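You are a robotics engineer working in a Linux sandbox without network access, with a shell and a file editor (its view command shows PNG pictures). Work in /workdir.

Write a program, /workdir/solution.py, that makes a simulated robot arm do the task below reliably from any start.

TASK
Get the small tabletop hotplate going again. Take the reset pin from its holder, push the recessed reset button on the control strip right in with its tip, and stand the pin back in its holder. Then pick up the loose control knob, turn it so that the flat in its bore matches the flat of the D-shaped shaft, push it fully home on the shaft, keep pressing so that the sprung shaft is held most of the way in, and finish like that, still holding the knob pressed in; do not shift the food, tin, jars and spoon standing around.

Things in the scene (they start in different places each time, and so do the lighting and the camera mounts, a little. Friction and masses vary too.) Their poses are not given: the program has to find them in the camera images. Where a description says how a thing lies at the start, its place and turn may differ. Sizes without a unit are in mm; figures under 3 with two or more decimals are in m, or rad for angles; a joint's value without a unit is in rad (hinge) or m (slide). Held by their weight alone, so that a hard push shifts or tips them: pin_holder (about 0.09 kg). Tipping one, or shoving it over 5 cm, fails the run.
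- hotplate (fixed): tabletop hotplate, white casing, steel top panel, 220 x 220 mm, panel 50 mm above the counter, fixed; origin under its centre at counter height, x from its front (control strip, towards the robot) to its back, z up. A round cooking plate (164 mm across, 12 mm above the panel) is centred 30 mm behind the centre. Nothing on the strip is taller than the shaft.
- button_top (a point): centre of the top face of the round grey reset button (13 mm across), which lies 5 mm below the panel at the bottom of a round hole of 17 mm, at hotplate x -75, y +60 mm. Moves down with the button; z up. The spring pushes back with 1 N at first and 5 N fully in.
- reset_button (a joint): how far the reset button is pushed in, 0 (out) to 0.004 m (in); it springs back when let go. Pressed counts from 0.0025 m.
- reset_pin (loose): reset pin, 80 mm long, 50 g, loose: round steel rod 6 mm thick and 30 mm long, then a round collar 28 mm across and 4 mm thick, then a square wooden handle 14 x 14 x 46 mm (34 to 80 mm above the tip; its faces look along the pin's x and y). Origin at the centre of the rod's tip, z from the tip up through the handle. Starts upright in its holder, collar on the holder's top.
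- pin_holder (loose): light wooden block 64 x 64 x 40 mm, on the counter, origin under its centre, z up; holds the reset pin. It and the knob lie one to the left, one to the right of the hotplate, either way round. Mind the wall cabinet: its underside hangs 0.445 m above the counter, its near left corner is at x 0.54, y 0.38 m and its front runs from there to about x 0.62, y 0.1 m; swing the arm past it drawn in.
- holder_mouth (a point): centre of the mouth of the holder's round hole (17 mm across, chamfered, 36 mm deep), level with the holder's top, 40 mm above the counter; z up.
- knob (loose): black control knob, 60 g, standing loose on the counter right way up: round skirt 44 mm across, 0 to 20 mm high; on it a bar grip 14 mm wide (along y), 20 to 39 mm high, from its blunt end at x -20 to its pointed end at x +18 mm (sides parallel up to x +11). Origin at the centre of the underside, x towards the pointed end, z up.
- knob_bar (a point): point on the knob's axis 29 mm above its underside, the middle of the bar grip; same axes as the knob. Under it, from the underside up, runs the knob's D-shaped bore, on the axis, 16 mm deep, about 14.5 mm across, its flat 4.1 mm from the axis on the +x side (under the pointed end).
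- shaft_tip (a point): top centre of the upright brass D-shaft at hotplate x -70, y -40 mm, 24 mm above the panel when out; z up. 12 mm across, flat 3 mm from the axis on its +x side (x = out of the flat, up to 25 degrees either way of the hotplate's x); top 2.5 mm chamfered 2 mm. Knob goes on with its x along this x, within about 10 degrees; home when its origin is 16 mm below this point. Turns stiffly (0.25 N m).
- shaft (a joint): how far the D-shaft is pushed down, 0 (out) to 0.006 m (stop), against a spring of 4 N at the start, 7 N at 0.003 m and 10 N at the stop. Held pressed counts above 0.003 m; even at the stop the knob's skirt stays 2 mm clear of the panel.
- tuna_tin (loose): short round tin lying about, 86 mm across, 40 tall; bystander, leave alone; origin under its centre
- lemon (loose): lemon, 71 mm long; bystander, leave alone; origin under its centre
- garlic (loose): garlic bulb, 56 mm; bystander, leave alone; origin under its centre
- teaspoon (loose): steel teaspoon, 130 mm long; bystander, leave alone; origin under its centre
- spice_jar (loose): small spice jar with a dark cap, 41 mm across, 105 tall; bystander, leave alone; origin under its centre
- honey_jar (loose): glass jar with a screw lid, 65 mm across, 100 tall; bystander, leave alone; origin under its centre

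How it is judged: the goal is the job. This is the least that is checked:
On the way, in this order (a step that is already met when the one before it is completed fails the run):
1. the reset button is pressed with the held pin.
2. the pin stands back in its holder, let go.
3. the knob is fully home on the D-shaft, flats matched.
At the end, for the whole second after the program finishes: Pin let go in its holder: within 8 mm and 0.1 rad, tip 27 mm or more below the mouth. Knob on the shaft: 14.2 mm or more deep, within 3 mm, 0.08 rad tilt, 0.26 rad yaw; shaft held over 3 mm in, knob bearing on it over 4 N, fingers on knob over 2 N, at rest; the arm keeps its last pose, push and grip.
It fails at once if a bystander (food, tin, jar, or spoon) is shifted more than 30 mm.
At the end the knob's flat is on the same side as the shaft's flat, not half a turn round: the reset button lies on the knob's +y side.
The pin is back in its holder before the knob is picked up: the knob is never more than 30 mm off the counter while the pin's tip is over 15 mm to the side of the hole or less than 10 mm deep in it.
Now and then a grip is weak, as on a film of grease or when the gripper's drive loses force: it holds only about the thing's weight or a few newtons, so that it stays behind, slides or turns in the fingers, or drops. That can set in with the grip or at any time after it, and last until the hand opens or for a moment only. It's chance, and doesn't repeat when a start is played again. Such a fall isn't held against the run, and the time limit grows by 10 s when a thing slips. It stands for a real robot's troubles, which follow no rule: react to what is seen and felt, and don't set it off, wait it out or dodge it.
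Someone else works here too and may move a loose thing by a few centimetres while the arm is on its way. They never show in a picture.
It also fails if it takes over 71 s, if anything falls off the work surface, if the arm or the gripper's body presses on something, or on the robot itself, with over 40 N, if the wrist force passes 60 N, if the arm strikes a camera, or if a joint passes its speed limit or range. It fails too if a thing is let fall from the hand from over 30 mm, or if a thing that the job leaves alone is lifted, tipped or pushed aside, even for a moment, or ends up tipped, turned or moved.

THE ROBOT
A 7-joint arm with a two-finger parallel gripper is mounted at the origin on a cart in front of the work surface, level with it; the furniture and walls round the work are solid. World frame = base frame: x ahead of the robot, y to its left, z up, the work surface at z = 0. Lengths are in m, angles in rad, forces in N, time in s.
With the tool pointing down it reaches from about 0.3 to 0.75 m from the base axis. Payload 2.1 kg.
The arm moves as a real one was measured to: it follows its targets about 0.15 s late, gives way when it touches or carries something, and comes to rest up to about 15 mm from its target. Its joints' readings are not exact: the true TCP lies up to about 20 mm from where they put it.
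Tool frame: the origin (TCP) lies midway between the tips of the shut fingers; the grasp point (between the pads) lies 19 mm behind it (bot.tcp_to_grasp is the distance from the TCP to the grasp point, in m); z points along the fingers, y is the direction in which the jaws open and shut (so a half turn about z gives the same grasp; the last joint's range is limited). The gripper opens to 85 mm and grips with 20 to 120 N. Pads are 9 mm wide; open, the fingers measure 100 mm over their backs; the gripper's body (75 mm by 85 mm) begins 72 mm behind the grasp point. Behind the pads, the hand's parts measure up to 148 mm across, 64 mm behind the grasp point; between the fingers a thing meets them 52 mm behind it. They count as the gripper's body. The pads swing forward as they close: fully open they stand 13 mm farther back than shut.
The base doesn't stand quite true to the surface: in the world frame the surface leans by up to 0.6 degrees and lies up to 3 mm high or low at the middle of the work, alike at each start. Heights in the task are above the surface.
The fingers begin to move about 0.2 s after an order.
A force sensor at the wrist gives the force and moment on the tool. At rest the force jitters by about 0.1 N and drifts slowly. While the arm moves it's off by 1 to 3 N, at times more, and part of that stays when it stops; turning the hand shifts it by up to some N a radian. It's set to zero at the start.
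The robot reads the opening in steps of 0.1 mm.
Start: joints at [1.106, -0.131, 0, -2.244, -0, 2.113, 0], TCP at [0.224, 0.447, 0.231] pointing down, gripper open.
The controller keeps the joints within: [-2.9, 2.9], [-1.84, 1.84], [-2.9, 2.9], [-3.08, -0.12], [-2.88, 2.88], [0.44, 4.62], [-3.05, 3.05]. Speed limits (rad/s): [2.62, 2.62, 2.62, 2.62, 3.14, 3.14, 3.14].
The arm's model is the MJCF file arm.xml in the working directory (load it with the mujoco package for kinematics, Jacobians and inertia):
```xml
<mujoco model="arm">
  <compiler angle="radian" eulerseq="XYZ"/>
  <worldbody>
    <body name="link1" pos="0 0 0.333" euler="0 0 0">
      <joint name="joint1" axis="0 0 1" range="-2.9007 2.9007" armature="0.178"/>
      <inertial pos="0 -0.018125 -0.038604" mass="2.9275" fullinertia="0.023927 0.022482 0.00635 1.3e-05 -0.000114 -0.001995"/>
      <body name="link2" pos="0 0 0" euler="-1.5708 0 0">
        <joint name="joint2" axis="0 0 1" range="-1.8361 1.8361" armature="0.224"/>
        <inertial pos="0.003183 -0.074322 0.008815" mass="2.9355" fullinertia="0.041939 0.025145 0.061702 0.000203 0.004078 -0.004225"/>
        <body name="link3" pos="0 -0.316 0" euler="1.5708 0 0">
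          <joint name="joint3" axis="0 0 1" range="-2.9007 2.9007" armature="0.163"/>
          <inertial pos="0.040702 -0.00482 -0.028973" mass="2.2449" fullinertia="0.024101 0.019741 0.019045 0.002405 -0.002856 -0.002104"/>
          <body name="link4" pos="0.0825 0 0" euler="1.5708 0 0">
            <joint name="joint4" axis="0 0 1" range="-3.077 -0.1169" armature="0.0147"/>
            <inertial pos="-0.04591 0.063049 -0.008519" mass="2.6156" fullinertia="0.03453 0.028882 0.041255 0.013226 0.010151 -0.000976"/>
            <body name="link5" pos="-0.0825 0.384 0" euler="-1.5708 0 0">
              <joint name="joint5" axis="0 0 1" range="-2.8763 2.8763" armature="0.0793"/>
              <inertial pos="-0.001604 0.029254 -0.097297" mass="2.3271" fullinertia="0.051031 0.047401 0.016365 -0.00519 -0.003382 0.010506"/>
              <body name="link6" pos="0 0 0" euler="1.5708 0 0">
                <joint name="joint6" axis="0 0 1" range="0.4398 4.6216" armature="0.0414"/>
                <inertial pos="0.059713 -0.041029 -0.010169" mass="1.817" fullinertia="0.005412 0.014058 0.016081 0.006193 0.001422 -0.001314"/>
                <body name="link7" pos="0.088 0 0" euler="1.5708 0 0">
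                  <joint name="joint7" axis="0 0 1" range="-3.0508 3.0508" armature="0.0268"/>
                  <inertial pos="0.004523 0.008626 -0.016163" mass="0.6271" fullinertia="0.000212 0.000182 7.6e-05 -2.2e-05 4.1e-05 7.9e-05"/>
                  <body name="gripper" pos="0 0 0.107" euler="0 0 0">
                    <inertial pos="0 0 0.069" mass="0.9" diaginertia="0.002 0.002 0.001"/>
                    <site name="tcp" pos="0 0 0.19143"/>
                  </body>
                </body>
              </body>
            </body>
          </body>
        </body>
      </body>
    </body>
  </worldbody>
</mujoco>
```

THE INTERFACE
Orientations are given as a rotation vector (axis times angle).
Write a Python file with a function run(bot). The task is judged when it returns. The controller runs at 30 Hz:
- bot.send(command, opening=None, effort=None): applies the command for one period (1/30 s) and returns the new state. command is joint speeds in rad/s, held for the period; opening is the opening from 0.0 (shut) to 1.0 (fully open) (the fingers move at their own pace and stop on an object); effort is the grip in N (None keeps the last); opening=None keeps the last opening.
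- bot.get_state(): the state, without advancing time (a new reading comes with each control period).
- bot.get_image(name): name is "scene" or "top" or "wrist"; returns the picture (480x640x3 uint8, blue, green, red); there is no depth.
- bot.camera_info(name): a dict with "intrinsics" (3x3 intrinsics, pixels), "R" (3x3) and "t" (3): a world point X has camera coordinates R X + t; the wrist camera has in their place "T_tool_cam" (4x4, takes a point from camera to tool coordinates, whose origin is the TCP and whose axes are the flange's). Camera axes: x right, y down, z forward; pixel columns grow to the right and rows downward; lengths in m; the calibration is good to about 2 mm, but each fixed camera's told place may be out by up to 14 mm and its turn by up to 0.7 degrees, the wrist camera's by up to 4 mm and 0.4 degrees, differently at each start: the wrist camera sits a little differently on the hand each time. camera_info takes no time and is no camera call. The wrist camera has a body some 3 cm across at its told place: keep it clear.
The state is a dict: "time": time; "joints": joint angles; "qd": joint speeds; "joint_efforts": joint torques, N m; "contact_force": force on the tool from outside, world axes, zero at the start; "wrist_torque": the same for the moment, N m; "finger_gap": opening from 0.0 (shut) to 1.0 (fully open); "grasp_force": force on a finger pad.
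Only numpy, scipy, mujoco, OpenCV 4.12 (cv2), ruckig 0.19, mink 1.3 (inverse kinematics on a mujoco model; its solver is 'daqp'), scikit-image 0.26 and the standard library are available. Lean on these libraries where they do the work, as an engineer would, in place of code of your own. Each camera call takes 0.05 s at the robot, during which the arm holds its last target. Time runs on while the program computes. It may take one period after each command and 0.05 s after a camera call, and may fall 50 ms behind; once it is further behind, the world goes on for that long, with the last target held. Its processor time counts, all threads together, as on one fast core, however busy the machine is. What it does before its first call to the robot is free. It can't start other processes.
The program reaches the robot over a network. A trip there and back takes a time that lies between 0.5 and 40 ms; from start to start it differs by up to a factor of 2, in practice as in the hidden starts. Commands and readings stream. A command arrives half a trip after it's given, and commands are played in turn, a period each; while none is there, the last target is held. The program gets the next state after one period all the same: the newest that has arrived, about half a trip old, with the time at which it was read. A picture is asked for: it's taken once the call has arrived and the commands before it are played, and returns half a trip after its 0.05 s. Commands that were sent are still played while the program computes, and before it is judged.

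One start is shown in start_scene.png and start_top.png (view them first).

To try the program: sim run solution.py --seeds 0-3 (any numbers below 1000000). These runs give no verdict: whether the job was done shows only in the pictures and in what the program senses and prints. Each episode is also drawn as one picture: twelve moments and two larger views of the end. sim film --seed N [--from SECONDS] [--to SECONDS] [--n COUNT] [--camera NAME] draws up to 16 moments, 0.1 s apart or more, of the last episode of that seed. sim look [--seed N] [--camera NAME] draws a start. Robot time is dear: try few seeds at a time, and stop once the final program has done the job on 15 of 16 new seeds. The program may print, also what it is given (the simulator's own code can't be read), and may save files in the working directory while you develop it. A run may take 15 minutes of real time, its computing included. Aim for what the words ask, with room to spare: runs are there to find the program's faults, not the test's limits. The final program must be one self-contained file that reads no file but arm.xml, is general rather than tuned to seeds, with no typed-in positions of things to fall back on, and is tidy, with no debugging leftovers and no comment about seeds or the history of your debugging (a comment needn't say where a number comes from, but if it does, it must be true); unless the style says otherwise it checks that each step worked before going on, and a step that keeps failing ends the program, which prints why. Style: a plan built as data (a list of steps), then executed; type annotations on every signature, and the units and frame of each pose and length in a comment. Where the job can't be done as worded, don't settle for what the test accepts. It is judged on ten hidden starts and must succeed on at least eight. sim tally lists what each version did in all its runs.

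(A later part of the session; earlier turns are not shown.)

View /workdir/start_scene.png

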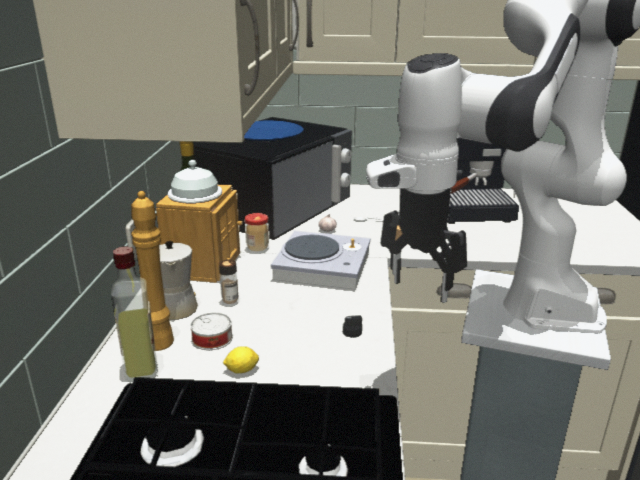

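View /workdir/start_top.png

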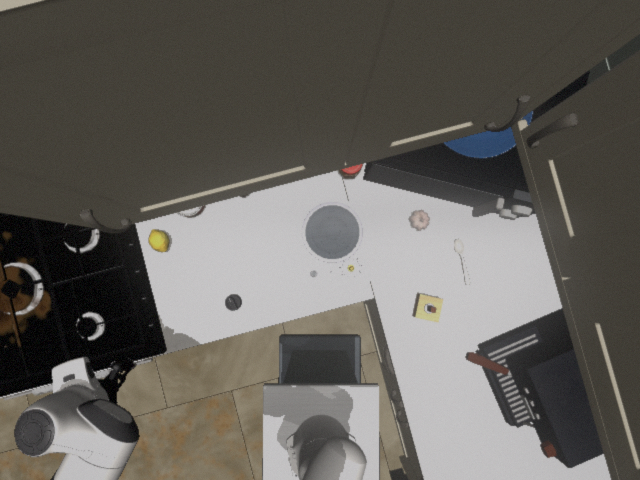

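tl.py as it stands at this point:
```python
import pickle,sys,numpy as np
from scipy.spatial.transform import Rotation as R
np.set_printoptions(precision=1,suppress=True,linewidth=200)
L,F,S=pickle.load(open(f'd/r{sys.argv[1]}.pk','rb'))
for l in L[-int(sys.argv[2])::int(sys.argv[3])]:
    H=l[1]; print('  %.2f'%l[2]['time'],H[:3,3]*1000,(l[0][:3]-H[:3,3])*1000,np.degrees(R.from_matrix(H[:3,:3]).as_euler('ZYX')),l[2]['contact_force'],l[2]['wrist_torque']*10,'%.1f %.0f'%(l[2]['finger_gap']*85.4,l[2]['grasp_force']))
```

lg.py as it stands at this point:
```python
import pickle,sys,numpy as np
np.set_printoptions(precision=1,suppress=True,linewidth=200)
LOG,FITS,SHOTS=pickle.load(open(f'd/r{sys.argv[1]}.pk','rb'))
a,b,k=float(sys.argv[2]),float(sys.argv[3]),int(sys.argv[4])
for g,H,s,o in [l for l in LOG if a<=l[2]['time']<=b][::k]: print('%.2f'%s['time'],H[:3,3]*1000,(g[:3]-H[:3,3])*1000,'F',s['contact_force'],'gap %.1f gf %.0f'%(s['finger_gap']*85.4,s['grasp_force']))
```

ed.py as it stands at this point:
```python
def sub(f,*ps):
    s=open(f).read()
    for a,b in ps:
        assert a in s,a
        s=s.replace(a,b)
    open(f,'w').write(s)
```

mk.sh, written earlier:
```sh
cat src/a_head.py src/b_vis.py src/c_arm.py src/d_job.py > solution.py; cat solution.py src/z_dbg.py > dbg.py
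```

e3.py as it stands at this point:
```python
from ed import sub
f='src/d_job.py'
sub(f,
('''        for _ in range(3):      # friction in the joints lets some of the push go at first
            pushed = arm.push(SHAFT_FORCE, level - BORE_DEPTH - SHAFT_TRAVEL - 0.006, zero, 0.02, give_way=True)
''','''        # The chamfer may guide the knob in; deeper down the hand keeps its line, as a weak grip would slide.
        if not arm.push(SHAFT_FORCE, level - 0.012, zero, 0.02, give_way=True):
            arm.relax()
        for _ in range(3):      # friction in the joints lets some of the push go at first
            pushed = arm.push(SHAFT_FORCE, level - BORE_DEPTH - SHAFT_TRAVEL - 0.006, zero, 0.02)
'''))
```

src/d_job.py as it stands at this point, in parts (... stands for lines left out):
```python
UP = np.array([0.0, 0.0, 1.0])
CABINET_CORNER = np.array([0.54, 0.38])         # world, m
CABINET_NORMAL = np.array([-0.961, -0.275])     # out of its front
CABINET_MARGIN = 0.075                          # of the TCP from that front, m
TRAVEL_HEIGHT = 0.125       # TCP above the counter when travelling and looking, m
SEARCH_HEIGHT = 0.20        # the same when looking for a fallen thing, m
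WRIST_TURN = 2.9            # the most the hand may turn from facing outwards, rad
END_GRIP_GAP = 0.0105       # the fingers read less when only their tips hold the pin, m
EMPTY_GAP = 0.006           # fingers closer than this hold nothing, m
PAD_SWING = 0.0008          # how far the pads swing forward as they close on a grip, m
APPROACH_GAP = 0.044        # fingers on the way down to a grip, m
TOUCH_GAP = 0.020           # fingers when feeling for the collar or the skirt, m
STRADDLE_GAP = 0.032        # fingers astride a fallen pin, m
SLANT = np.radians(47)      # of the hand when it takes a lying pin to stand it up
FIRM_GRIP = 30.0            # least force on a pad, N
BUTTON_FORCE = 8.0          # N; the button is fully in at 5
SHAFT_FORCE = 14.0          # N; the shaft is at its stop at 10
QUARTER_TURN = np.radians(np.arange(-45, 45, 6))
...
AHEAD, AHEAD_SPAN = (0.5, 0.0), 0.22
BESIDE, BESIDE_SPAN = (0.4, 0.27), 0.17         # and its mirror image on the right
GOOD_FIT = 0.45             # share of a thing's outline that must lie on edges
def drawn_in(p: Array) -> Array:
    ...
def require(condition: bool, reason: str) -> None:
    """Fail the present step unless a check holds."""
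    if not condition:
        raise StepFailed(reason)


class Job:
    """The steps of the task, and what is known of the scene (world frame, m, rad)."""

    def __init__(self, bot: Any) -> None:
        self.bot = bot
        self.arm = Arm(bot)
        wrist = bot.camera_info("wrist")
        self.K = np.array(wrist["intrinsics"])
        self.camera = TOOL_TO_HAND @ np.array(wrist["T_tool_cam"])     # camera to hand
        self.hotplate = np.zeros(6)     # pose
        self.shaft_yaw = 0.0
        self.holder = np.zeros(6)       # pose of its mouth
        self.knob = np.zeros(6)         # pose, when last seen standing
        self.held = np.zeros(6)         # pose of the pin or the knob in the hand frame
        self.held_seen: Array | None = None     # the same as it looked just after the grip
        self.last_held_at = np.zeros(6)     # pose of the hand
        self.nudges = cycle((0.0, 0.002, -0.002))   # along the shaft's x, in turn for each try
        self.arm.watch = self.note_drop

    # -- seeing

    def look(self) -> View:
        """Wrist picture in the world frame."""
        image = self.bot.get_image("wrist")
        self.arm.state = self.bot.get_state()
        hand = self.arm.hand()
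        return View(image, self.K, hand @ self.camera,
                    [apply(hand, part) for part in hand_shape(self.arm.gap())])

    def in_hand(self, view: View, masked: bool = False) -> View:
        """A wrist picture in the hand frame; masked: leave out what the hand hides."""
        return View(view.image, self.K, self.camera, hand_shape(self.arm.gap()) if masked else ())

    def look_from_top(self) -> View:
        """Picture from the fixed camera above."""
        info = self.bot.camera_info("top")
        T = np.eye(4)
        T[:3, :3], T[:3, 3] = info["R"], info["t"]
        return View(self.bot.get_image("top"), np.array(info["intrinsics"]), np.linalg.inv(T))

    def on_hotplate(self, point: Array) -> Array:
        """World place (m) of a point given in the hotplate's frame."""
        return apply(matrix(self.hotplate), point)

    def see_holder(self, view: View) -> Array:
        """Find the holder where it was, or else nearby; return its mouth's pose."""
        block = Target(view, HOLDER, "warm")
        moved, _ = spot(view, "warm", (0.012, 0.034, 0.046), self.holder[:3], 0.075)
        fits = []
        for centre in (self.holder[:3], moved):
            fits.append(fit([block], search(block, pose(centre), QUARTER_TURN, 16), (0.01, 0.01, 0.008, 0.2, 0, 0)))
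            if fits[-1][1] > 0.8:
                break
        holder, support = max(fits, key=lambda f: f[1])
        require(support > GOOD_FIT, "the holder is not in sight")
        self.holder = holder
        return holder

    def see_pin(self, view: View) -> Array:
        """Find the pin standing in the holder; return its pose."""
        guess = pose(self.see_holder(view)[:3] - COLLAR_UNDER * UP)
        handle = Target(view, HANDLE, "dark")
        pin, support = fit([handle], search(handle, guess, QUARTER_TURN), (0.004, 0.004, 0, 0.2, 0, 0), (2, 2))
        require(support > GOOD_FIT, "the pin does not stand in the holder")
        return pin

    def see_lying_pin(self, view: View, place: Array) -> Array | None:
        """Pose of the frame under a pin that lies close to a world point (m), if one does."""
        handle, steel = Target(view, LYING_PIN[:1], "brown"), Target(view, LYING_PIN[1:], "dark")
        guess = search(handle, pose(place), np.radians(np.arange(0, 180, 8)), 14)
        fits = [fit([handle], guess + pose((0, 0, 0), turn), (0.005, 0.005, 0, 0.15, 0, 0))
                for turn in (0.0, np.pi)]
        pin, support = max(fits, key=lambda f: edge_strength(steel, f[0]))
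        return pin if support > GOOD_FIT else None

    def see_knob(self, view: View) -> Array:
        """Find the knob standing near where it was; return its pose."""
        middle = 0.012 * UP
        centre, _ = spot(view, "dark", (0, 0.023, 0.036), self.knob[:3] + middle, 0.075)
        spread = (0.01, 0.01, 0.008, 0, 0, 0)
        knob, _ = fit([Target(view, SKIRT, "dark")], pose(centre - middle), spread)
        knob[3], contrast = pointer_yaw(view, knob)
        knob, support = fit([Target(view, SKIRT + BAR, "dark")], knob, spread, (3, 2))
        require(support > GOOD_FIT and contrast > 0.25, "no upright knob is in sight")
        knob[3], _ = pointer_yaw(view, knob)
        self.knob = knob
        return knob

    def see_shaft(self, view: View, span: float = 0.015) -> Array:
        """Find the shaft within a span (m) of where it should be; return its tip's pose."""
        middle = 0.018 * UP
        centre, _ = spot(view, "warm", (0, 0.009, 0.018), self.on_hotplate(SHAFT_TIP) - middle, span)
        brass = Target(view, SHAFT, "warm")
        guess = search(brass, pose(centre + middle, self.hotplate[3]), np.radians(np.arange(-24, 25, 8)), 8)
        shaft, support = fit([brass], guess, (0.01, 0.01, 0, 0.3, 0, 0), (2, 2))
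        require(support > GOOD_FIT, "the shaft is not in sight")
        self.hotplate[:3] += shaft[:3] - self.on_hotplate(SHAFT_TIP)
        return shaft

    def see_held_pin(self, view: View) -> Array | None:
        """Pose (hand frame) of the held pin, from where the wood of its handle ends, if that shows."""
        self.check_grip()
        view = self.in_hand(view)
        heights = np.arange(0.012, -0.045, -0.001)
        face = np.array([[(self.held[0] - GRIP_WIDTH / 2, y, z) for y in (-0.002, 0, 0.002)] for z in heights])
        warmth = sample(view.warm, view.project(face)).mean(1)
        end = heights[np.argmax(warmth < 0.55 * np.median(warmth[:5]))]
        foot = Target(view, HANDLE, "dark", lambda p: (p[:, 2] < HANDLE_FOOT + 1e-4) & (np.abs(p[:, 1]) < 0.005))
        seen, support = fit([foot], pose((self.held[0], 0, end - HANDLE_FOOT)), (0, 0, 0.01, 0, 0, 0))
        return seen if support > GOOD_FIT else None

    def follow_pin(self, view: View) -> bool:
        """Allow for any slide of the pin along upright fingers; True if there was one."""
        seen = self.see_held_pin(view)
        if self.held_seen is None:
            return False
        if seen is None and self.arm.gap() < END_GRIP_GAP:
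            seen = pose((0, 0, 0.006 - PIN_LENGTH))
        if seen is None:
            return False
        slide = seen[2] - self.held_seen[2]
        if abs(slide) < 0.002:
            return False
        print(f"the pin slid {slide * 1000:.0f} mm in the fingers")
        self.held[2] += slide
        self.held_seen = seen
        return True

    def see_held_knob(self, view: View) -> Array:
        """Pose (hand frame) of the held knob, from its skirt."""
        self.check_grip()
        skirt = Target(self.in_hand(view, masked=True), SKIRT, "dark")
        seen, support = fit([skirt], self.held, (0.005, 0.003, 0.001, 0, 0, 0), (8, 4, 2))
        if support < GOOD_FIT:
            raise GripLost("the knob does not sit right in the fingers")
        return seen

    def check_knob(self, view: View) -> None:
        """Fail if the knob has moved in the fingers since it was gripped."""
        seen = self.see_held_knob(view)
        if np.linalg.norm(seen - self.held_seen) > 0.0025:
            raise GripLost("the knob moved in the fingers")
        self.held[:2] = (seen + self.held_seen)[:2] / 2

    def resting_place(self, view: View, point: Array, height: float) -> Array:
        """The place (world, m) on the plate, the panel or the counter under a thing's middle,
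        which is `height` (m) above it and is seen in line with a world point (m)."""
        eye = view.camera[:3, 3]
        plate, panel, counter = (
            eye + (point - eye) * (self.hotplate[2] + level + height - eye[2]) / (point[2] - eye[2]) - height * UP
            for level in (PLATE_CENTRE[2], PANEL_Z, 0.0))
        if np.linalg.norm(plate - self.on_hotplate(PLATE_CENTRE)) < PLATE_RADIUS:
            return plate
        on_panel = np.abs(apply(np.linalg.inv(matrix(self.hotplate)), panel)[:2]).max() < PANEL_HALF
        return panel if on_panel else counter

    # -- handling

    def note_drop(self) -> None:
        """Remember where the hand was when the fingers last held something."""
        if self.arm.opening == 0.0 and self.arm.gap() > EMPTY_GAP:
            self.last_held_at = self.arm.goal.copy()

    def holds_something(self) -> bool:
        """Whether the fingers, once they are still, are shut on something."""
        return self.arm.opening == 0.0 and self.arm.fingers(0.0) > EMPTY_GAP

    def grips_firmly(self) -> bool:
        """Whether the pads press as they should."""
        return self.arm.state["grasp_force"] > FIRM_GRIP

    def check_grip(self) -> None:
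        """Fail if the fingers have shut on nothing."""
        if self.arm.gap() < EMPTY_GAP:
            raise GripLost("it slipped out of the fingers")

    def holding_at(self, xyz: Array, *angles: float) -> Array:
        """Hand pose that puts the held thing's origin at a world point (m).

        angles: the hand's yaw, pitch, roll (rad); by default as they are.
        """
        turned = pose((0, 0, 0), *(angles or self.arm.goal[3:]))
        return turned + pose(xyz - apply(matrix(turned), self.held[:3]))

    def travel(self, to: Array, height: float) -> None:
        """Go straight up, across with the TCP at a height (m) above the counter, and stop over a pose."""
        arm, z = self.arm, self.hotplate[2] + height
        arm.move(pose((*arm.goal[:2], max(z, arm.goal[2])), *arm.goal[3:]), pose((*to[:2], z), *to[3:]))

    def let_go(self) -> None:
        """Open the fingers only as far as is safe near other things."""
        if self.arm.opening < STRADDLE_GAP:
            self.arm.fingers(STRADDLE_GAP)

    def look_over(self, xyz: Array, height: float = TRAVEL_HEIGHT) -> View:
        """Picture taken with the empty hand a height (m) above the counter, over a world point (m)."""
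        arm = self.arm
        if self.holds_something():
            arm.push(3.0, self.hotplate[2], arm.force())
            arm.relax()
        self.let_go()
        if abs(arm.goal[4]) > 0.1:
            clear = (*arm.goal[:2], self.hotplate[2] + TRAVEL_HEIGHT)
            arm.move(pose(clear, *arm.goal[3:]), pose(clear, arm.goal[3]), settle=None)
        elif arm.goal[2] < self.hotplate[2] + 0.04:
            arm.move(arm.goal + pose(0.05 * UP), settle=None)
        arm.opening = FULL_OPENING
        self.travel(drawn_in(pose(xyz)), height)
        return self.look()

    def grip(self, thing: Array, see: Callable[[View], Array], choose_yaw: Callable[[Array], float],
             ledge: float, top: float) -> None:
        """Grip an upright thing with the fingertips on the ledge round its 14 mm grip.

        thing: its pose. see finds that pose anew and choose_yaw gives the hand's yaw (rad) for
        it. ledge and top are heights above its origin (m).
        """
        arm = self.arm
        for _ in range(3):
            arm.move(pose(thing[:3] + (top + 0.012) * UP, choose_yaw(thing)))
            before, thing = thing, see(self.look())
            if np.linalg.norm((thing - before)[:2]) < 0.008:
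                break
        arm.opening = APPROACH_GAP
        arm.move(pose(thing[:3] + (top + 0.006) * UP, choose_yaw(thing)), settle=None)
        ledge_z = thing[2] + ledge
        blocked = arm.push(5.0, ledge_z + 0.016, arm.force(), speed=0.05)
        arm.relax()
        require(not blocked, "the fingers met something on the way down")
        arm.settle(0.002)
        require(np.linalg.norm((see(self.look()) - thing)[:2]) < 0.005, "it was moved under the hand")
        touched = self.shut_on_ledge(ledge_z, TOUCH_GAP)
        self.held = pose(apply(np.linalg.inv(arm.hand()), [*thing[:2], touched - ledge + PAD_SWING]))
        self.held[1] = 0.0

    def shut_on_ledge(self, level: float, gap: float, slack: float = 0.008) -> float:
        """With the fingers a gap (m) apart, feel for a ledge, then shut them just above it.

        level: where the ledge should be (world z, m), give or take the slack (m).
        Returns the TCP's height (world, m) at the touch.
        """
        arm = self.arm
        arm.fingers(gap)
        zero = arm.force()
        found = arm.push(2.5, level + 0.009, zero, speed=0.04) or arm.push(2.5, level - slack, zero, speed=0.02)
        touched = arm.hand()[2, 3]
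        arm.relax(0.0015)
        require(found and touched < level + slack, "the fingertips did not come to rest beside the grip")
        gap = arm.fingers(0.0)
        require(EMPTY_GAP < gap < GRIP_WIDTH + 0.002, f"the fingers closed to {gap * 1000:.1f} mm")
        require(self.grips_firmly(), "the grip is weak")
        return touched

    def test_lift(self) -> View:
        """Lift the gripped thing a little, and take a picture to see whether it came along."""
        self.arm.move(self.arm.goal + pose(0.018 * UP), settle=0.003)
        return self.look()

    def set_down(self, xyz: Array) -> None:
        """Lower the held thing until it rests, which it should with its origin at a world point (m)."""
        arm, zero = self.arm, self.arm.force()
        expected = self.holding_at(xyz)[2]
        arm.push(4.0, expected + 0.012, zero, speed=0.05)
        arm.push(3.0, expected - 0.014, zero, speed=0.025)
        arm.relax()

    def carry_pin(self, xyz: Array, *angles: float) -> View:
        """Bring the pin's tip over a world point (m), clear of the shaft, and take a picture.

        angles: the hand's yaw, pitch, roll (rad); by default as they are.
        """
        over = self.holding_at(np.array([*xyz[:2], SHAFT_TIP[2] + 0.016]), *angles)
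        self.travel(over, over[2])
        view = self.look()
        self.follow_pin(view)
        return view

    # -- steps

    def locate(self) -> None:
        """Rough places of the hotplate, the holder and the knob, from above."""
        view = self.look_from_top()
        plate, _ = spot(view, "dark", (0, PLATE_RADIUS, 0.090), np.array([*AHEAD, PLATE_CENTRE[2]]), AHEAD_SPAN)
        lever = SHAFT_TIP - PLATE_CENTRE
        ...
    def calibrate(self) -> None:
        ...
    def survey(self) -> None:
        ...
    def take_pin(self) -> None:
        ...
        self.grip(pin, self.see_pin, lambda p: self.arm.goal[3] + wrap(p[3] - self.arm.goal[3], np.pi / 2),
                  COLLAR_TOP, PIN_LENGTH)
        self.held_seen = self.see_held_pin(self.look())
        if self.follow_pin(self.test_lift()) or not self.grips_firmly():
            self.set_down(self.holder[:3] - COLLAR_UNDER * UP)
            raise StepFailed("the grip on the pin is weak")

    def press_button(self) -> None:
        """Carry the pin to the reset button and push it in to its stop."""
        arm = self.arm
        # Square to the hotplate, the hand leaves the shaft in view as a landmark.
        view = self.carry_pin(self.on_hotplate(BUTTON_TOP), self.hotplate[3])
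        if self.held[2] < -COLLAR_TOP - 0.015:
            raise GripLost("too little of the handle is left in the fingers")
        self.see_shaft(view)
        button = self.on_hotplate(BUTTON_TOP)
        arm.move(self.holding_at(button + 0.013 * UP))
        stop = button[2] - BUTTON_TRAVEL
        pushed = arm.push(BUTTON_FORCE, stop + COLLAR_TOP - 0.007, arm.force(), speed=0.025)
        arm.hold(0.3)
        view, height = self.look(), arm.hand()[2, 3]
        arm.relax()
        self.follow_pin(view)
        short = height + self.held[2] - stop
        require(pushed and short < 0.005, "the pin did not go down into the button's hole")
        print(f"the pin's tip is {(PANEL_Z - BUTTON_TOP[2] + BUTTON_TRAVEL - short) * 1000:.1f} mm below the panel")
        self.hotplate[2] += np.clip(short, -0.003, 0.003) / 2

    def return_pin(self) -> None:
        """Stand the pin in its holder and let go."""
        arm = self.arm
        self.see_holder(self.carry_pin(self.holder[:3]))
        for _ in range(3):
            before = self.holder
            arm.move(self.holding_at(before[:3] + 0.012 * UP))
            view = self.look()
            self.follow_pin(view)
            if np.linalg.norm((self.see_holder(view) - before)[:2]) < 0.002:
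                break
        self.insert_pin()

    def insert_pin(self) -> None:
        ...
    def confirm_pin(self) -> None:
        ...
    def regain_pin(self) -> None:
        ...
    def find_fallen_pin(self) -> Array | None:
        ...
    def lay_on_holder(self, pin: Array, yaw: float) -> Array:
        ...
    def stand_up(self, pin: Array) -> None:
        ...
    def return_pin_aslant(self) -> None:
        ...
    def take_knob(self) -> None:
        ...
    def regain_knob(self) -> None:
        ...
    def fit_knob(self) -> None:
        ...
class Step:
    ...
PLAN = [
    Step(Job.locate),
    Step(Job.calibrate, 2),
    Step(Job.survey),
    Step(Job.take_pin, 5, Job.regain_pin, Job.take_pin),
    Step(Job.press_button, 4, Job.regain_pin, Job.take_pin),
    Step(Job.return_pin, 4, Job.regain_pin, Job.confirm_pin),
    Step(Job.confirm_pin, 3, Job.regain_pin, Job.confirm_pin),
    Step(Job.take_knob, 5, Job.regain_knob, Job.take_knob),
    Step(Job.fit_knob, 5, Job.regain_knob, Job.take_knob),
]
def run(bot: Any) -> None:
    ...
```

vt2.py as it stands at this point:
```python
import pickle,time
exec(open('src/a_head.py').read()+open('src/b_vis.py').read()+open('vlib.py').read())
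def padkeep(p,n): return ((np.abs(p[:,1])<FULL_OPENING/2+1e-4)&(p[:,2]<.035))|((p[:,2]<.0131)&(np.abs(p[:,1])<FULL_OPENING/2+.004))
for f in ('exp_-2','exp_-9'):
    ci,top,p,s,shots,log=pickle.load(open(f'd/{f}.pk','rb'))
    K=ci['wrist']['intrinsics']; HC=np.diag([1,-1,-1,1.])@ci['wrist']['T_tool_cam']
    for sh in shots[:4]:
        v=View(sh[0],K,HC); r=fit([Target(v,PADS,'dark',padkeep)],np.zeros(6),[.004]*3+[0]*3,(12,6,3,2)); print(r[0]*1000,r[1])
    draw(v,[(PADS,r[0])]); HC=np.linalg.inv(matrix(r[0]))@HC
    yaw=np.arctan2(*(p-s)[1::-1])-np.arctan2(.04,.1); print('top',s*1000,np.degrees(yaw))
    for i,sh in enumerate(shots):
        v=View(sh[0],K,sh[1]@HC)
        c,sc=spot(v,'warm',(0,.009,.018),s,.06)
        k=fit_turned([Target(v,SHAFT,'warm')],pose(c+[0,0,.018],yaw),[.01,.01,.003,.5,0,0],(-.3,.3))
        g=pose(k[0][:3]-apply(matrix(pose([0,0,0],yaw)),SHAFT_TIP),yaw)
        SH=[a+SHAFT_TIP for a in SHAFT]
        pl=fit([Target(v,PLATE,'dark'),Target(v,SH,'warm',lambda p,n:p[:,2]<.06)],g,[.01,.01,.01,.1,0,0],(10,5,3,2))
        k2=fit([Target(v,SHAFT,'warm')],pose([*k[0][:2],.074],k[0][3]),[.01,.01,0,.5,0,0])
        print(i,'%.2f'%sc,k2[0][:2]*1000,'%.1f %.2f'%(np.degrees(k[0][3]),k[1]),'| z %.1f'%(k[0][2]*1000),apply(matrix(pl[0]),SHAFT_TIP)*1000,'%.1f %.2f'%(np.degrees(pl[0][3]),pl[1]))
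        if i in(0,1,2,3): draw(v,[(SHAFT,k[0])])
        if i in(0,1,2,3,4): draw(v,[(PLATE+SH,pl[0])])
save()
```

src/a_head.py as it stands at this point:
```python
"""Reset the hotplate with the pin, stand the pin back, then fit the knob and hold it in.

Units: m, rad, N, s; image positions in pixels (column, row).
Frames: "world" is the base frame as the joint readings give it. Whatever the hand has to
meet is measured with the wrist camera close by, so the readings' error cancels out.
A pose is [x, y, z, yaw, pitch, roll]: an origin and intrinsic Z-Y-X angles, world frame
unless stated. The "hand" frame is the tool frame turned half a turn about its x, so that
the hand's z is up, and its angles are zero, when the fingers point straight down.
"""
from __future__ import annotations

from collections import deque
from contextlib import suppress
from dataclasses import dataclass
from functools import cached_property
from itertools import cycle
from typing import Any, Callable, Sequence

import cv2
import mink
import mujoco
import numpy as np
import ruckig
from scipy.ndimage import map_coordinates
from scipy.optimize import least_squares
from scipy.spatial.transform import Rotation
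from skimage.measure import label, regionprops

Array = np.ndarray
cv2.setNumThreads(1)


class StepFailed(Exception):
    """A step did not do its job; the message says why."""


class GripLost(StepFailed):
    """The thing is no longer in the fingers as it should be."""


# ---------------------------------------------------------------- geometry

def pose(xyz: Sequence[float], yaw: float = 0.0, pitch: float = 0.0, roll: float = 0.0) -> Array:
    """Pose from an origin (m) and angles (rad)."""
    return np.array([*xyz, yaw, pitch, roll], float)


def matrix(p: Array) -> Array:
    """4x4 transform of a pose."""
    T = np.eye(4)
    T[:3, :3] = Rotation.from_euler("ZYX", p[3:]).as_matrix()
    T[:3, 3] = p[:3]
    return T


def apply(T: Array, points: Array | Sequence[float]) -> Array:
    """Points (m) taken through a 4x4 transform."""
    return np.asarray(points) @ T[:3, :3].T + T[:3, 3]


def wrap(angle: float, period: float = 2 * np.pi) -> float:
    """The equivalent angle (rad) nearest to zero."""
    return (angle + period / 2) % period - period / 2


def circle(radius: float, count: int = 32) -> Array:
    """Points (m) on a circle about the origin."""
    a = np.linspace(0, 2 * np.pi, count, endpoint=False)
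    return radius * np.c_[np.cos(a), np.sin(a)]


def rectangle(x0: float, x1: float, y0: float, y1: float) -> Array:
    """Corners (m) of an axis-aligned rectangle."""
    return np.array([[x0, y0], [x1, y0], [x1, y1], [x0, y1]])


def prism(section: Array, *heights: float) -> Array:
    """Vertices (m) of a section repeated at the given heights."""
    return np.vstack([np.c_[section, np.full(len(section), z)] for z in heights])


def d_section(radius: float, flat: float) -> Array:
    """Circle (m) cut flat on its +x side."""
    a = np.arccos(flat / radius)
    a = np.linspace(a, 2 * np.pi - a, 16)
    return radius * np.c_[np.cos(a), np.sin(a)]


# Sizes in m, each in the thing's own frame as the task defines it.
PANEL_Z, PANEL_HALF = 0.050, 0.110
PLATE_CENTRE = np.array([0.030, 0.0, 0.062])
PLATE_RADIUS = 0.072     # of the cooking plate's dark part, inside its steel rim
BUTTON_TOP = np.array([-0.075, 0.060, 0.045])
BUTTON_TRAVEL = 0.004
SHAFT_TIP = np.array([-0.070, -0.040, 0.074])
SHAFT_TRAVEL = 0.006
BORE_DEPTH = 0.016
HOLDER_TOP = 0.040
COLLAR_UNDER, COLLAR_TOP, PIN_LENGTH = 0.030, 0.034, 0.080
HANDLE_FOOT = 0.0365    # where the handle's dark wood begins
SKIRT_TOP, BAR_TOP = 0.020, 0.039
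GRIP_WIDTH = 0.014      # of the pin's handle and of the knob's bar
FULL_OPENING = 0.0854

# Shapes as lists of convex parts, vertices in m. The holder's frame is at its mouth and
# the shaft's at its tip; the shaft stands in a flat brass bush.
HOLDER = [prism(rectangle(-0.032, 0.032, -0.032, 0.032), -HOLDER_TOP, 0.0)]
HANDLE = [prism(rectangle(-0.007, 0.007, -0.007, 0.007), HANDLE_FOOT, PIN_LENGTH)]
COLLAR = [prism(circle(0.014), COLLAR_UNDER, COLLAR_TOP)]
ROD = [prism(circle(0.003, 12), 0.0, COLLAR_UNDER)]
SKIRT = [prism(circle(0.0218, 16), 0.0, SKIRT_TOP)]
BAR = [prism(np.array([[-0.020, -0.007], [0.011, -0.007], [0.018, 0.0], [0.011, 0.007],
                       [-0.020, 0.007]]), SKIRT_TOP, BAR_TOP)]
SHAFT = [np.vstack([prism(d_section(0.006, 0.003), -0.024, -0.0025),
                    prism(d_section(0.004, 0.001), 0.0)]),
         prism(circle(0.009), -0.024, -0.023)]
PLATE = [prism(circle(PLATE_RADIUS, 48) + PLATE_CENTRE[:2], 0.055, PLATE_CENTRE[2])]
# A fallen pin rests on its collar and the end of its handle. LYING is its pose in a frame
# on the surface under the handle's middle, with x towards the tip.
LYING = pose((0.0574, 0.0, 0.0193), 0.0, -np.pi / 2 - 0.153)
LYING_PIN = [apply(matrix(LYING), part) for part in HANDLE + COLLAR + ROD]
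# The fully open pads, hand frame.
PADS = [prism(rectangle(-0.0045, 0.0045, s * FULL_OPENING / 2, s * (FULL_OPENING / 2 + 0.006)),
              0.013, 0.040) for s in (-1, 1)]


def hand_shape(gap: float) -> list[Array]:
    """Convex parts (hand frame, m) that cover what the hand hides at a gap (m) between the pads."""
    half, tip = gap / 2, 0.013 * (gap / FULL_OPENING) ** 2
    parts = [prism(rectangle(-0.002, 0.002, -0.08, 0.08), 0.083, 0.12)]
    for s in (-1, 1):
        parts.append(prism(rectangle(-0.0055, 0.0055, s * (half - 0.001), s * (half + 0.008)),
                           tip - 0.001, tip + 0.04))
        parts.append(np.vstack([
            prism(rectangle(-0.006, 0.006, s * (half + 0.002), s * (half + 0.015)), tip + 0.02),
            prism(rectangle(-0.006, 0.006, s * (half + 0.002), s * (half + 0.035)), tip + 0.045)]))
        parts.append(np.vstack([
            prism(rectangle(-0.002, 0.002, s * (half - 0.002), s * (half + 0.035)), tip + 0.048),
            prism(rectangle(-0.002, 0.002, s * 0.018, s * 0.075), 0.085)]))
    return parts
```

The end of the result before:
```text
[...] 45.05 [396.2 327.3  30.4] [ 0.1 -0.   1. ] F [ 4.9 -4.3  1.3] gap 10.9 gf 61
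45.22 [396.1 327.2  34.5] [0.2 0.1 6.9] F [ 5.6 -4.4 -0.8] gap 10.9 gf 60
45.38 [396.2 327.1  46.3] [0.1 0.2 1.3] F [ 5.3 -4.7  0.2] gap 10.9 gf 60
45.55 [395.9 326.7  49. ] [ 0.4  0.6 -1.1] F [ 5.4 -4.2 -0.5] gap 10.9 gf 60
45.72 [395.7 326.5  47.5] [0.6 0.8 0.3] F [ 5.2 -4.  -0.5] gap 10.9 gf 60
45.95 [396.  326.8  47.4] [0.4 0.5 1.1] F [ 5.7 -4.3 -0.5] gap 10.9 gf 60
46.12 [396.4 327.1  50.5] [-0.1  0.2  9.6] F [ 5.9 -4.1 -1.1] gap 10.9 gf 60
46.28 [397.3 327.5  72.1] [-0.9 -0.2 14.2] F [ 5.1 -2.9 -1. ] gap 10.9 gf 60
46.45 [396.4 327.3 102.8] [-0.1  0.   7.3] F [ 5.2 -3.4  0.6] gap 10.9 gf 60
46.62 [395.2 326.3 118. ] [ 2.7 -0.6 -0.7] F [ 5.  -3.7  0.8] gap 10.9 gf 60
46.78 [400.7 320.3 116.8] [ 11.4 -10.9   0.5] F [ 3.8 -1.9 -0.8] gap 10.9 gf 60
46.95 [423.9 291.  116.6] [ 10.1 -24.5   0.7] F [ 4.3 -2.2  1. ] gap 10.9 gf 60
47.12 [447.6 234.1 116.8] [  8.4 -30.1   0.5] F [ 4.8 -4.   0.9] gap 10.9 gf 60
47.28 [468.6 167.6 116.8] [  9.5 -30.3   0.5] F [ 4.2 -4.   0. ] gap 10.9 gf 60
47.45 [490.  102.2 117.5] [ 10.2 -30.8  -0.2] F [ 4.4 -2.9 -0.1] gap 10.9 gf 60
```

```bash
cd /workdir && cat > wk.txt <<'EOF'
_fk=Job.fit_knob
_r=Arm.relax
def rl(self,*a):
    _r(self,*a); self.opening=0.0145; Arm.relax=_r
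def fk(self):
    Arm.relax=rl; _fk(self); self.arm.hold(1.0)
fk.__name__='fit_knob'
PLAN[-1]=Step(fk,5,Job.regain_knob,Job.take_knob)
EOF
cat dbg.py wk.txt > weak.py; sim run weak.py --seeds 11; python tl.py 17627 165 4
```

```text
seed 11: ran (51.58 s, 0.85 s of it while the program computed)
  peaks (forces smoothed over 0.04 s; joint_speed as a share of its limit): {'wrist_N': 16.23, 'joint_speed': 0.57}
  printed:
    0.0 s: locate done
    2.1 s: calibrate done
    4.6 s: survey done
    the pin slid -3 mm in the fingers
    13.4 s: take_pin failed: the grip on the pin is weak
    21.7 s: take_pin done
    the pin's tip is 6.4 mm below the panel
    26.4 s: press_button done
    31.7 s: return_pin done
    33.3 s: confirm_pin done
    41.2 s: take_knob done
    the knob is 20.2 mm below where the shaft's tip was, pressed with 14.4 N and gripped with 68 N
    50.2 s: fit_knob done
    tag 17627 lean [17.1 22.7  0. ] hotplate [ 585.     0.5    6.5 -197.7] shaft -12 knob [424.9 249.8   5.8] -60 holder [ 408.7 -223.1   48.1]
    support brate 0.91 held_knob 0.80 held_pin 1.00 holder 0.89 knob 0.69 pin 0.71 shaft 0.98 ey 0.82
seed 11 drawn, picture: /workdir/pics/film_40_11.png
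1 run
  44.77 [509.4 -25.1 108.1] [ 0.4 -0.2 -3. ] [-11.8  -0.    0. ] [-1.   1.5 -0.4] [0.3 0.  0.1] 10.9 60
  44.90 [509.3 -25.1 104.9] [ 0.5 -0.2 -2.5] [-11.8   0.1   0. ] [-1.2  0.9 -0.6] [ 0.4 -0.1  0.1] 10.9 60
  45.03 [509.5 -25.  101.3] [ 0.4 -0.3 -1.6] [-11.8   0.1   0. ] [-1.5  1.2 -0.2] [ 0.4 -0.1  0.2] 10.9 60
  45.17 [509.7 -25.1  98.4] [ 0.1 -0.2 -1.3] [-11.8   0.1   0. ] [-1.6  1.2 -0.5] [ 0.4 -0.1  0.2] 10.9 60
  45.30 [509.8 -25.3  95.9] [ 0.  -0.  -1.5] [-11.8   0.    0. ] [-1.5  1.2 -0.2] [ 0.4 -0.1  0.1] 10.9 60
  45.43 [509.8 -25.2  93.4] [ 0.1 -0.1 -1.7] [-11.8  -0.    0. ] [-1.6  1.   0. ] [ 0.5 -0.1  0.1] 10.9 60
  45.57 [509.8 -25.2  90.8] [ 0.1 -0.1 -1.7] [-11.8  -0.    0. ] [-1.3  0.9 -0.1] [ 0.3 -0.2  0.2] 10.9 60
  45.70 [509.8 -25.1  88.1] [-0.1 -0.   0.6] [-11.8   0.    0. ] [-2.2  1.1  2.7] [0.4 1.8 0.1] 10.9 61
  45.83 [510.  -25.1  88. ] [-0.2 -0.  -1.9] [-11.8  -0.    0. ] [-3.   1.5  3.4] [1.  3.8 0.3] 10.9 61
  45.97 [510.  -25.1  87.5] [-0.2 -0.  -4. ] [-11.8  -0.   -0. ] [-1.5  1.4  0.3] [ 0.3 -0.2  0.2] 14.5 0
  46.10 [509.9 -25.   85. ] [-0.1 -0.1 -4.2] [-11.8  -0.1  -0. ] [-2.3  1.3  4.6] [-0.   3.   0.2] 14.5 2
  46.23 [509.9 -25.   84.4] [-0.1 -0.1 -6.3] [-11.8  -0.1  -0. ] [-2.5  1.   5.1] [0.1 3.4 0.1] 14.5 2
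  46.37 [509.9 -25.   83.2] [-0.1 -0.1 -7.8] [-11.8  -0.1   0. ] [-2.6  1.   6.3] [0.1 3.7 0.1] 14.5 3
  46.50 [510.1 -25.   81.9] [-0.3 -0.1 -9.1] [-11.8  -0.1   0. ] [-4.1  1.1 10.8] [0.1 8.6 0.1] 14.5 5
  46.63 [510.  -25.   81.9] [ -0.2  -0.1 -11.4] [-11.8  -0.1   0. ] [-3.7  1.2 11.7] [0.2 8.2 0.2] 14.5 6
  46.77 [510.  -25.   81.8] [ -0.2  -0.1 -13.1] [-11.8  -0.1   0. ] [-3.6  1.1 12.8] [0.3 8.1 0.1] 14.5 6
  46.90 [510.  -25.   81.8] [ -0.2  -0.1 -13.9] [-11.8  -0.1   0. ] [-3.8  1.2 13.8] [0.3 8.4 0.2] 14.5 7
  47.03 [510.  -25.   81.8] [ -0.2  -0.1 -14.2] [-11.8  -0.1   0. ] [-3.8  1.  13.9] [0.2 8.3 0.2] 14.5 7
  47.17 [510.  -25.   81.8] [ -0.2  -0.1 -14.2] [-11.8  -0.1   0. ] [-3.7  1.1 13.9] [0.2 8.3 0.3] 14.5 7
  47.30 [510.  -25.   81.8] [ -0.2  -0.1 -14.2] [-11.8  -0.1   0. ] [-3.8  1.1 14. ] [0.3 8.4 0.1] 14.5 7
  47.43 [510.  -25.   81.8] [ -0.2  -0.1 -14.2] [-11.8  -0.1   0. ] [-3.9  1.1 13.9] [0.2 8.3 0.2] 14.5 7
  47.57 [510.  -25.   81.8] [ -0.2  -0.1 -14.2] [-11.8  -0.1   0. ] [-3.9  1.1 13.9] [0.2 8.2 0.1] 14.5 7
  47.70 [509.9 -25.   81.7] [ -0.2  -0.1 -14.1] [-11.8  -0.1   0. ] [-2.1  1.2 12.2] [0.  3.1 0.1] 16.8 6
  47.83 [510.7 -25.   80.8] [ -0.9  -0.1 -13.2] [-11.8  -0.2   0. ] [-2.8  1.5 15. ] [1.  4.7 0.1] 31.7 7
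  47.97 [510.7 -25.   80.8] [ -0.9  -0.1 -13.2] [-11.8  -0.2   0. ] [-2.7  2.1 13.7] [2.7 4.3 0.1] 31.9 7
  48.10 [510.7 -25.   80.8] [ -0.9  -0.1 -13.2] [-11.8  -0.2   0. ] [-2.8  2.  13.6] [2.6 4.2 0.1] 31.9 7
  48.23 [511.3 -25.   81.2] [ -1.5  -0.1 -13.6] [-11.8  -0.3   0. ] [-2.5  2.3 14.6] [3.9 3.9 0.2] 25.0 7
  48.37 [512.5 -25.4  81.9] [ -2.7   0.2 -14.3] [-11.9  -0.4   0.1] [-1.5  1.2 13.6] [-0.8 -0.4  0.2] 11.0 68
  48.50 [512.7 -25.4  81.9] [ -2.9   0.2 -14.5] [-11.9  -0.5   0.1] [-1.5  1.  13.1] [-1.4  0.   0.2] 11.0 68
  48.63 [512.7 -25.4  81.9] [ -2.9   0.2 -15.5] [-11.9  -0.5   0.1] [-1.4  1.  13.5] [-1.1  0.1  0.2] 11.0 68
  48.77 [512.6 -25.4  81.8] [ -2.9   0.2 -15.9] [-11.9  -0.5   0.1] [-1.4  0.9 13.8] [-0.9 -0.1  0.2] 11.0 68
  48.90 [512.6 -25.4  81.8] [ -2.9   0.2 -15.9] [-11.9  -0.5   0.1] [-1.5  1.1 14.1] [-1.  -0.3  0.2] 11.0 68
  49.03 [512.6 -25.4  81.8] [ -2.9   0.2 -15.9] [-11.9  -0.5   0.1] [-1.4  1.2 14. ] [-0.9 -0.3  0.1] 11.0 68
  49.17 [512.6 -25.4  81.8] [ -2.9   0.2 -15.9] [-11.9  -0.5   0.1] [-1.4  1.  14. ] [-1.  -0.3  0.1] 11.0 68
  49.30 [512.6 -25.4  81.8] [ -2.9   0.2 -15.9] [-11.9  -0.5   0.1] [-1.3  1.1 14. ] [-0.9 -0.3  0.2] 11.0 68
  49.43 [512.6 -25.4  81.8] [ -2.9   0.2 -15.9] [-11.9  -0.5   0.1] [-1.3  1.2 14. ] [-0.9 -0.4  0.1] 11.0 68
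  49.57 [512.6 -25.4  81.8] [ -2.9   0.2 -15.9] [-11.9  -0.5   0.1] [-1.4  1.1 14. ] [-1.1 -0.4  0.2] 11.0 68
  49.70 [512.6 -25.4  81.8] [ -2.9   0.2 -15.9] [-11.9  -0.5   0.1] [-1.4  1.2 14.1] [-1.  -0.3  0.1] 11.0 68
  49.83 [512.6 -25.4  81.8] [ -2.9   0.2 -15.9] [-11.9  -0.5   0.1] [-1.4  1.2 14. ] [-1.  -0.2  0.2] 11.0 68
  49.97 [512.6 -25.4  81.8] [ -2.9   0.2 -15.9] [-11.9  -0.5   0.1] [-1.4  1.2 14. ] [-1.  -0.4  0.1] 11.0 68
  50.10 [512.6 -25.4  81.8] [ -2.9   0.2 -15.9] [-11.9  -0.5   0.1] [-1.4  1.2 14.1] [-1.  -0.4  0.2] 11.0 68
  50.23 [512.6 -25.4  81.8] [ -2.9   0.2 -15.9] [-11.9  -0.5   0.1] [-1.3  1.2 14. ] [-1.  -0.3  0.2] 11.0 68
```

```bash
cd /workdir && python lg.py 17627 10.6 13.4 3; python lg.py 17627 24.8 26.4 2
```

```text
10.62 [ 408.4 -222.1   56. ] [ 0.7 -0.7 -2.2] F [-1.5  0.7  0.4] gap 20.0 gf 0
10.72 [ 408.6 -222.1   52.4] [ 0.5 -0.7 -0.5] F [-4.2  1.7 11.7] gap 20.0 gf 7
10.82 [ 409.5 -222.6   52.5] [-0.5 -0.1 -1.6] F [-2.3  1.4  4.9] gap 20.0 gf 3
10.93 [ 409.6 -222.7   52.6] [-0.6 -0.1 -2.1] F [-1.8  1.   3.3] gap 20.0 gf 2
11.03 [ 409.6 -222.7   52.6] [-0.6 -0.1 -2.6] F [-1.8  1.1  3.1] gap 20.0 gf 1
11.12 [ 409.6 -222.7   52.5] [-0.5 -0.1 -3.1] F [-1.6  1.3  3.3] gap 20.0 gf 2
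11.22 [ 409.6 -222.7   52.5] [0.  0.  1.5] F [-1.6  1.5  3.7] gap 20.0 gf 2
11.32 [ 409.7 -222.7   52.8] [-0.1  0.   1.3] F [-0.9  0.8  0. ] gap 20.0 gf 0
11.43 [ 409.6 -222.7   53.9] [0.  0.  0.2] F [-1.6  0.6 -0.2] gap 20.0 gf 0
11.53 [ 409.6 -222.8   54.9] [ 0.   0.1 -0.9] F [-1.4  1.  -0.2] gap 12.7 gf 58
11.62 [ 409.5 -222.7   54.8] [ 0.1  0.  -0.8] F [-1.1  0.8 -0.5] gap 12.7 gf 58
11.78 [ 409.4 -222.7   54.6] [ 0.2 -0.   0.1] F [-1.4  1.2  1.9] gap 12.7 gf 58
11.88 [ 409.4 -222.7   55.1] [ 0.2 -0.   3.8] F [-1.2  0.8 -1.2] gap 12.7 gf 58
11.98 [ 409.5 -222.6   59. ] [ 0.1 -0.1  6.6] F [-1.   1.8 -0.8] gap 13.3 gf 30
12.08 [ 410.  -222.5   66.4] [-0.4 -0.2  4.4] F [-1.   0.9  0.9] gap 14.0 gf 4
12.18 [ 409.9 -222.6   72.4] [-0.3 -0.1 -0.4] F [-1.5  1.1  0.4] gap 12.4 gf 61
12.28 [ 409.5 -222.5   73.4] [ 0.2 -0.3 -1.4] F [-1.   0.7 -0.2] gap 12.4 gf 61
12.38 [ 408.7 -222.1   72.4] [ 0.9 -0.6 -0.4] F [-1.3  0.8 -0.3] gap 12.4 gf 61
12.48 [ 408.9 -222.1   71.7] [ 0.7 -0.6  0.3] F [-1.4  1.1 -0.3] gap 12.4 gf 61
12.58 [ 409.2 -222.3   71.5] [ 0.4 -0.4  0.5] F [-1.2  0.9 -0.4] gap 12.4 gf 61
12.75 [ 409.3 -222.3   71.6] [ 0.3 -0.4  0.4] F [-1.3  1.  -0.7] gap 12.4 gf 61
12.85 [ 409.3 -222.3   71.6] [ 0.3 -0.5 -4.5] F [-1.2  1.  -0.6] gap 12.4 gf 61
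12.95 [ 409.6 -222.3   69.2] [ 0.  -0.4 -7.1] F [-1.3  0.8  0. ] gap 12.4 gf 61
13.05 [ 409.2 -221.9   63.1] [ 0.4 -0.8 -3.8] F [-1.2  0.9 -0.1] gap 12.4 gf 61
13.15 [ 409.  -221.7   57.1] [ 0.6 -1.  -0.1] F [-7.7  2.5 20.1] gap 12.4 gf 65
13.25 [ 410.6 -222.8   57.5] [-1.   0.1 -1.6] F [-1.7  0.8  0.1] gap 12.4 gf 61
13.35 [ 410.6 -222.8   57.1] [-1.   0.1 -2. ] F [-2.6  1.4  4.1] gap 12.4 gf 62
24.82 [525.5  74.5  98.2] [-0.9 -0.2  0.4] F [-1.8  0.8 -0.6] gap 12.7 gf 58
24.88 [525.2  74.5  98.8] [-0.6 -0.3 -0.2] F [-1.7  0.9 -0.7] gap 12.7 gf 58
24.95 [524.9  74.5  98.9] [-0.2 -0.2 -0.3] F [-1.3  1.  -0.8] gap 12.7 gf 58
25.02 [524.7  74.4  98.8] [-0.1 -0.1 -0.2] F [-1.   1.  -0.7] gap 12.7 gf 58
25.08 [524.5  74.3  98.6] [ 0.1  0.  -0. ] F [-1.1  1.2 -0.8] gap 12.7 gf 58
25.15 [524.4  74.2  98.5] [ 0.2  0.1 -1.6] F [-1.1  0.9 -0.8] gap 12.7 gf 58
25.22 [524.3  74.1  98.3] [ 0.3  0.2 -3.1] F [-1.   0.8 -0.1] gap 12.7 gf 58
25.28 [524.2  74.1  97.2] [ 0.4  0.2 -3.6] F [-1.7  0.5  0. ] gap 12.7 gf 58
25.35 [523.9  74.   95.2] [ 0.7  0.3 -3.3] F [-2.1  0.7 -0.2] gap 12.7 gf 58
25.42 [523.7  74.   92.9] [ 0.9  0.3 -2.7] F [-1.5  1.  -0.6] gap 12.7 gf 58
25.48 [523.8  74.1  90.7] [ 0.8  0.2 -2.1] F [-1.6  0.9 -0.4] gap 12.7 gf 58
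25.55 [524.   74.1  88.7] [ 0.6  0.2 -1.8] F [-2.3  1.3  0.9] gap 12.7 gf 58
25.62 [524.2  74.1  87.2] [ 0.4  0.2 -1.9] F [-1.9  1.6  2. ] gap 12.7 gf 58
25.68 [524.3  74.1  86.4] [ 0.3  0.2 -2.8] F [-2.1  1.8  3.4] gap 12.7 gf 58
25.75 [524.5  74.1  85.9] [ 0.1  0.2 -4.1] F [-2.1  1.7  3.9] gap 12.7 gf 58
25.82 [524.5  74.1  85.4] [ 0.1  0.2 -5.2] F [-2.5  1.3  4.2] gap 12.7 gf 58
25.88 [524.5  74.1  84.6] [ 0.1  0.2 -5.9] F [-2.6  1.4  5.1] gap 12.7 gf 58
25.95 [524.6  74.1  84.1] [ 0.   0.2 -6.2] F [-3.5  1.4  8.7] gap 12.7 gf 59
26.02 [524.6  74.1  84.1] [ 0.   0.2 -6.2] F [-3.4  1.1  8.7] gap 12.7 gf 59
26.08 [524.6  74.1  84.2] [ 0.   0.1 -6.2] F [-3.5  1.2  8.7] gap 12.7 gf 59
26.15 [524.6  74.1  84.2] [ 0.   0.1 -6.2] F [-3.5  1.1  8.7] gap 12.7 gf 59
26.22 [524.6  74.1  84.2] [ 0.   0.1 -6.2] F [-3.6  1.1  8.7] gap 12.7 gf 59
26.28 [524.6  74.1  84.2] [ 0.   0.1 -6.2] F [-3.6  1.1  8.7] gap 12.7 gf 59
```

```bash
cd /workdir && sh mk.sh && sim run solution.py --seeds 100-103
```

```text
seed 100: ran (40.2 s, 0.63 s of it while the program computed)
  peaks (forces smoothed over 0.04 s; joint_speed as a share of its limit): {'wrist_N': 14.1, 'joint_speed': 0.46}
  printed:
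    0.0 s: locate done
    2.1 s: calibrate done
    4.8 s: survey done
    12.9 s: take_pin done
    the pin's tip is 5.4 mm below the panel
    17.6 s: press_button done
    23.3 s: return_pin done
    24.9 s: confirm_pin done
    32.9 s: take_knob done
    the knob is 17.5 mm below where the shaft's tip was, pressed with 14.3 N and gripped with 61 N
    38.9 s: fit_knob done
seed 101: ran (39.96 s, 0.61 s of it while the program computed)
  peaks (forces smoothed over 0.04 s; joint_speed as a share of its limit): {'wrist_N': 13.91, 'joint_speed': 0.44}
  printed:
    0.0 s: locate done
    2.4 s: calibrate done
    4.8 s: survey done
    13.3 s: take_pin done
    the pin's tip is 7.0 mm below the panel
    17.9 s: press_button done
    23.3 s: return_pin done
    24.6 s: confirm_pin done
    32.5 s: take_knob done
    the knob is 18.2 mm below where the shaft's tip was, pressed with 14.4 N and gripped with 62 N
    38.6 s: fit_knob done
seed 102: ran (58.88 s, 0.6 s of it while the program computed)
  peaks (forces smoothed over 0.04 s; joint_speed as a share of its limit): {'wrist_N': 15.23, 'joint_speed': 0.42}; upsets: ['knob was moved 26 mm at 24.9 s']
  printed:
    0.0 s: locate done
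    2.0 s: calibrate done
    4.4 s: survey done
    12.6 s: take_pin done
    the pin's tip is 4.1 mm below the panel
    16.8 s: press_button done
    22.0 s: return_pin done
    23.5 s: confirm_pin done
    31.4 s: take_knob done
    37.4 s: fit_knob failed: the knob stopped 16 mm below the shaft's tip, at 14 N
    42.4 s: fit_knob failed: the knob stopped 16 mm below the shaft's tip, at 15 N
    47.6 s: fit_knob failed: the knob stopped 16 mm below the shaft's tip, at 14 N
    52.6 s: fit_knob failed: the knob stopped 16 mm below the shaft's tip, at 14 N
    57.6 s: fit_knob failed: the knob stopped 16 mm below the shaft's tip, at 14 N
    giving up: fit_knob keeps failing
seed 103: ran (40.43 s, 0.59 s of it while the program computed)
  peaks (forces smoothed over 0.04 s; joint_speed as a share of its limit): {'wrist_N': 13.88, 'joint_speed': 0.43}; upsets: ['knob was moved 18 mm at 0.8 s']
  printed:
    0.0 s: locate done
    2.3 s: calibrate done
    4.7 s: survey done
    12.5 s: take_pin done
    the pin's tip is 7.5 mm below the panel
    17.1 s: press_button done
    22.7 s: return_pin done
    24.3 s: confirm_pin done
    32.7 s: take_knob done
    the knob is 18.5 mm below where the shaft's tip was, pressed with 14.4 N and gripped with 62 N
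    39.1 s: fit_knob done
seed 100 drawn, picture: /workdir/pics/film_44_100.png
seed 101 drawn, picture: /workdir/pics/film_44_101.png
seed 102 drawn, picture: /workdir/pics/film_44_102.png
seed 103 drawn, picture: /workdir/pics/film_44_103.png
4 run
```

```bash
cd /workdir && cat > e4.py <<'EOF'
from ed import sub
f='src/d_job.py'
s=open(f).read()
a=s.index("    def press_button("); b=s.index("    def return_pin(")
s=s[:a]+'''    def press_button(self) -> None:
        """Carry the pin to the reset button and push it in to its stop."""
        arm = self.arm
        # Square to the hotplate, the hand leaves the shaft in view as a landmark.
        view = self.carry_pin(self.on_hotplate(BARE_PANEL), self.hotplate[3])
        if self.held[2] < -COLLAR_TOP - 0.015:
            raise GripLost("too little of the handle is left in the fingers")
        self.feel_panel()
        self.see_shaft(view)
        button = self.on_hotplate(BUTTON_TOP)
        arm.move(arm.goal + pose(0.008 * UP), self.holding_at(button + 0.013 * UP))
        stop = button[2] - BUTTON_TRAVEL
        pushed = arm.push(BUTTON_FORCE, stop + COLLAR_TOP - 0.007, arm.force(), speed=0.025)
        arm.hold(0.3)
        view, height = self.look(), arm.hand()[2, 3]
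        arm.relax()
        self.follow_pin(view)
        depth = button[2] - height - self.held[2]
        require(pushed and depth > 0.0, "the pin did not go down into the button's hole")
        print(f"the pin pushed the button {depth * 1000:.1f} mm in")

'''+s[b:]
open(f,'w').write(s)
sub(f,
('''    # -- steps
''','''    def feel_panel(self) -> None:
        """Measure the hotplate's height, which sight gives only roughly, with the held pin's tip."""
        arm, panel = self.arm, self.on_hotplate(BARE_PANEL)
        arm.move(self.holding_at(panel + 0.014 * UP), settle=0.003)
        touched = arm.push(3.0, self.holding_at(panel)[2] - 0.010, arm.force(), speed=0.02)
        height = arm.hand()[2, 3]
        arm.relax()
        self.follow_pin(self.look())
        require(touched, "the pin did not touch the panel")
        self.hotplate[2] = height + self.held[2] - PANEL_Z

    # -- steps
'''),
("arm.push(4.0, expected + 0.012, zero, speed=0.05)","arm.push(4.0, expected + 0.018, zero, speed=0.05)"))
sub('src/a_head.py',("BUTTON_TRAVEL = 0.004\n","BUTTON_TRAVEL = 0.004\nBARE_PANEL = np.array([-0.075, 0.080, PANEL_Z])     # a spot beside the button's hole\n"))
EOF
python e4.py; sh mk.sh; sim run dbg.py --seeds 102
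```

```text
seed 102: ran (42.27 s, 0.59 s of it while the program computed)
  peaks (forces smoothed over 0.04 s; joint_speed as a share of its limit): {'wrist_N': 14.14, 'joint_speed': 0.42}; upsets: ['knob was moved 26 mm at 28.1 s']
  printed:
    0.0 s: locate done
    2.0 s: calibrate done
    4.4 s: survey done
    12.7 s: take_pin done
    the pin slid -3 mm in the fingers
    the pin pushed the button 7.3 mm in
    19.4 s: press_button done
    the pin slid -4 mm in the fingers
    the pin slid 4 mm in the fingers
    25.2 s: return_pin done
    26.7 s: confirm_pin done
    34.7 s: take_knob done
    the knob is 18.5 mm below where the shaft's tip was, pressed with 14.4 N and gripped with 62 N
    41.0 s: fit_knob done
    tag 56352 lean [16.1 44.5  0. ] hotplate [550.4  58.5   7.  -83.3] shaft -20 knob [ 419.8 -258.3    6.5] 4 holder [453.2 292.9  48.9]
    support brate 0.92 held_knob 0.83 held_pin 1.00 holder 0.85 knob 0.79 pin 0.77 shaft 0.94 ey 0.54
seed 102 drawn, picture: /workdir/pics/film_45_102.png
1 run
```

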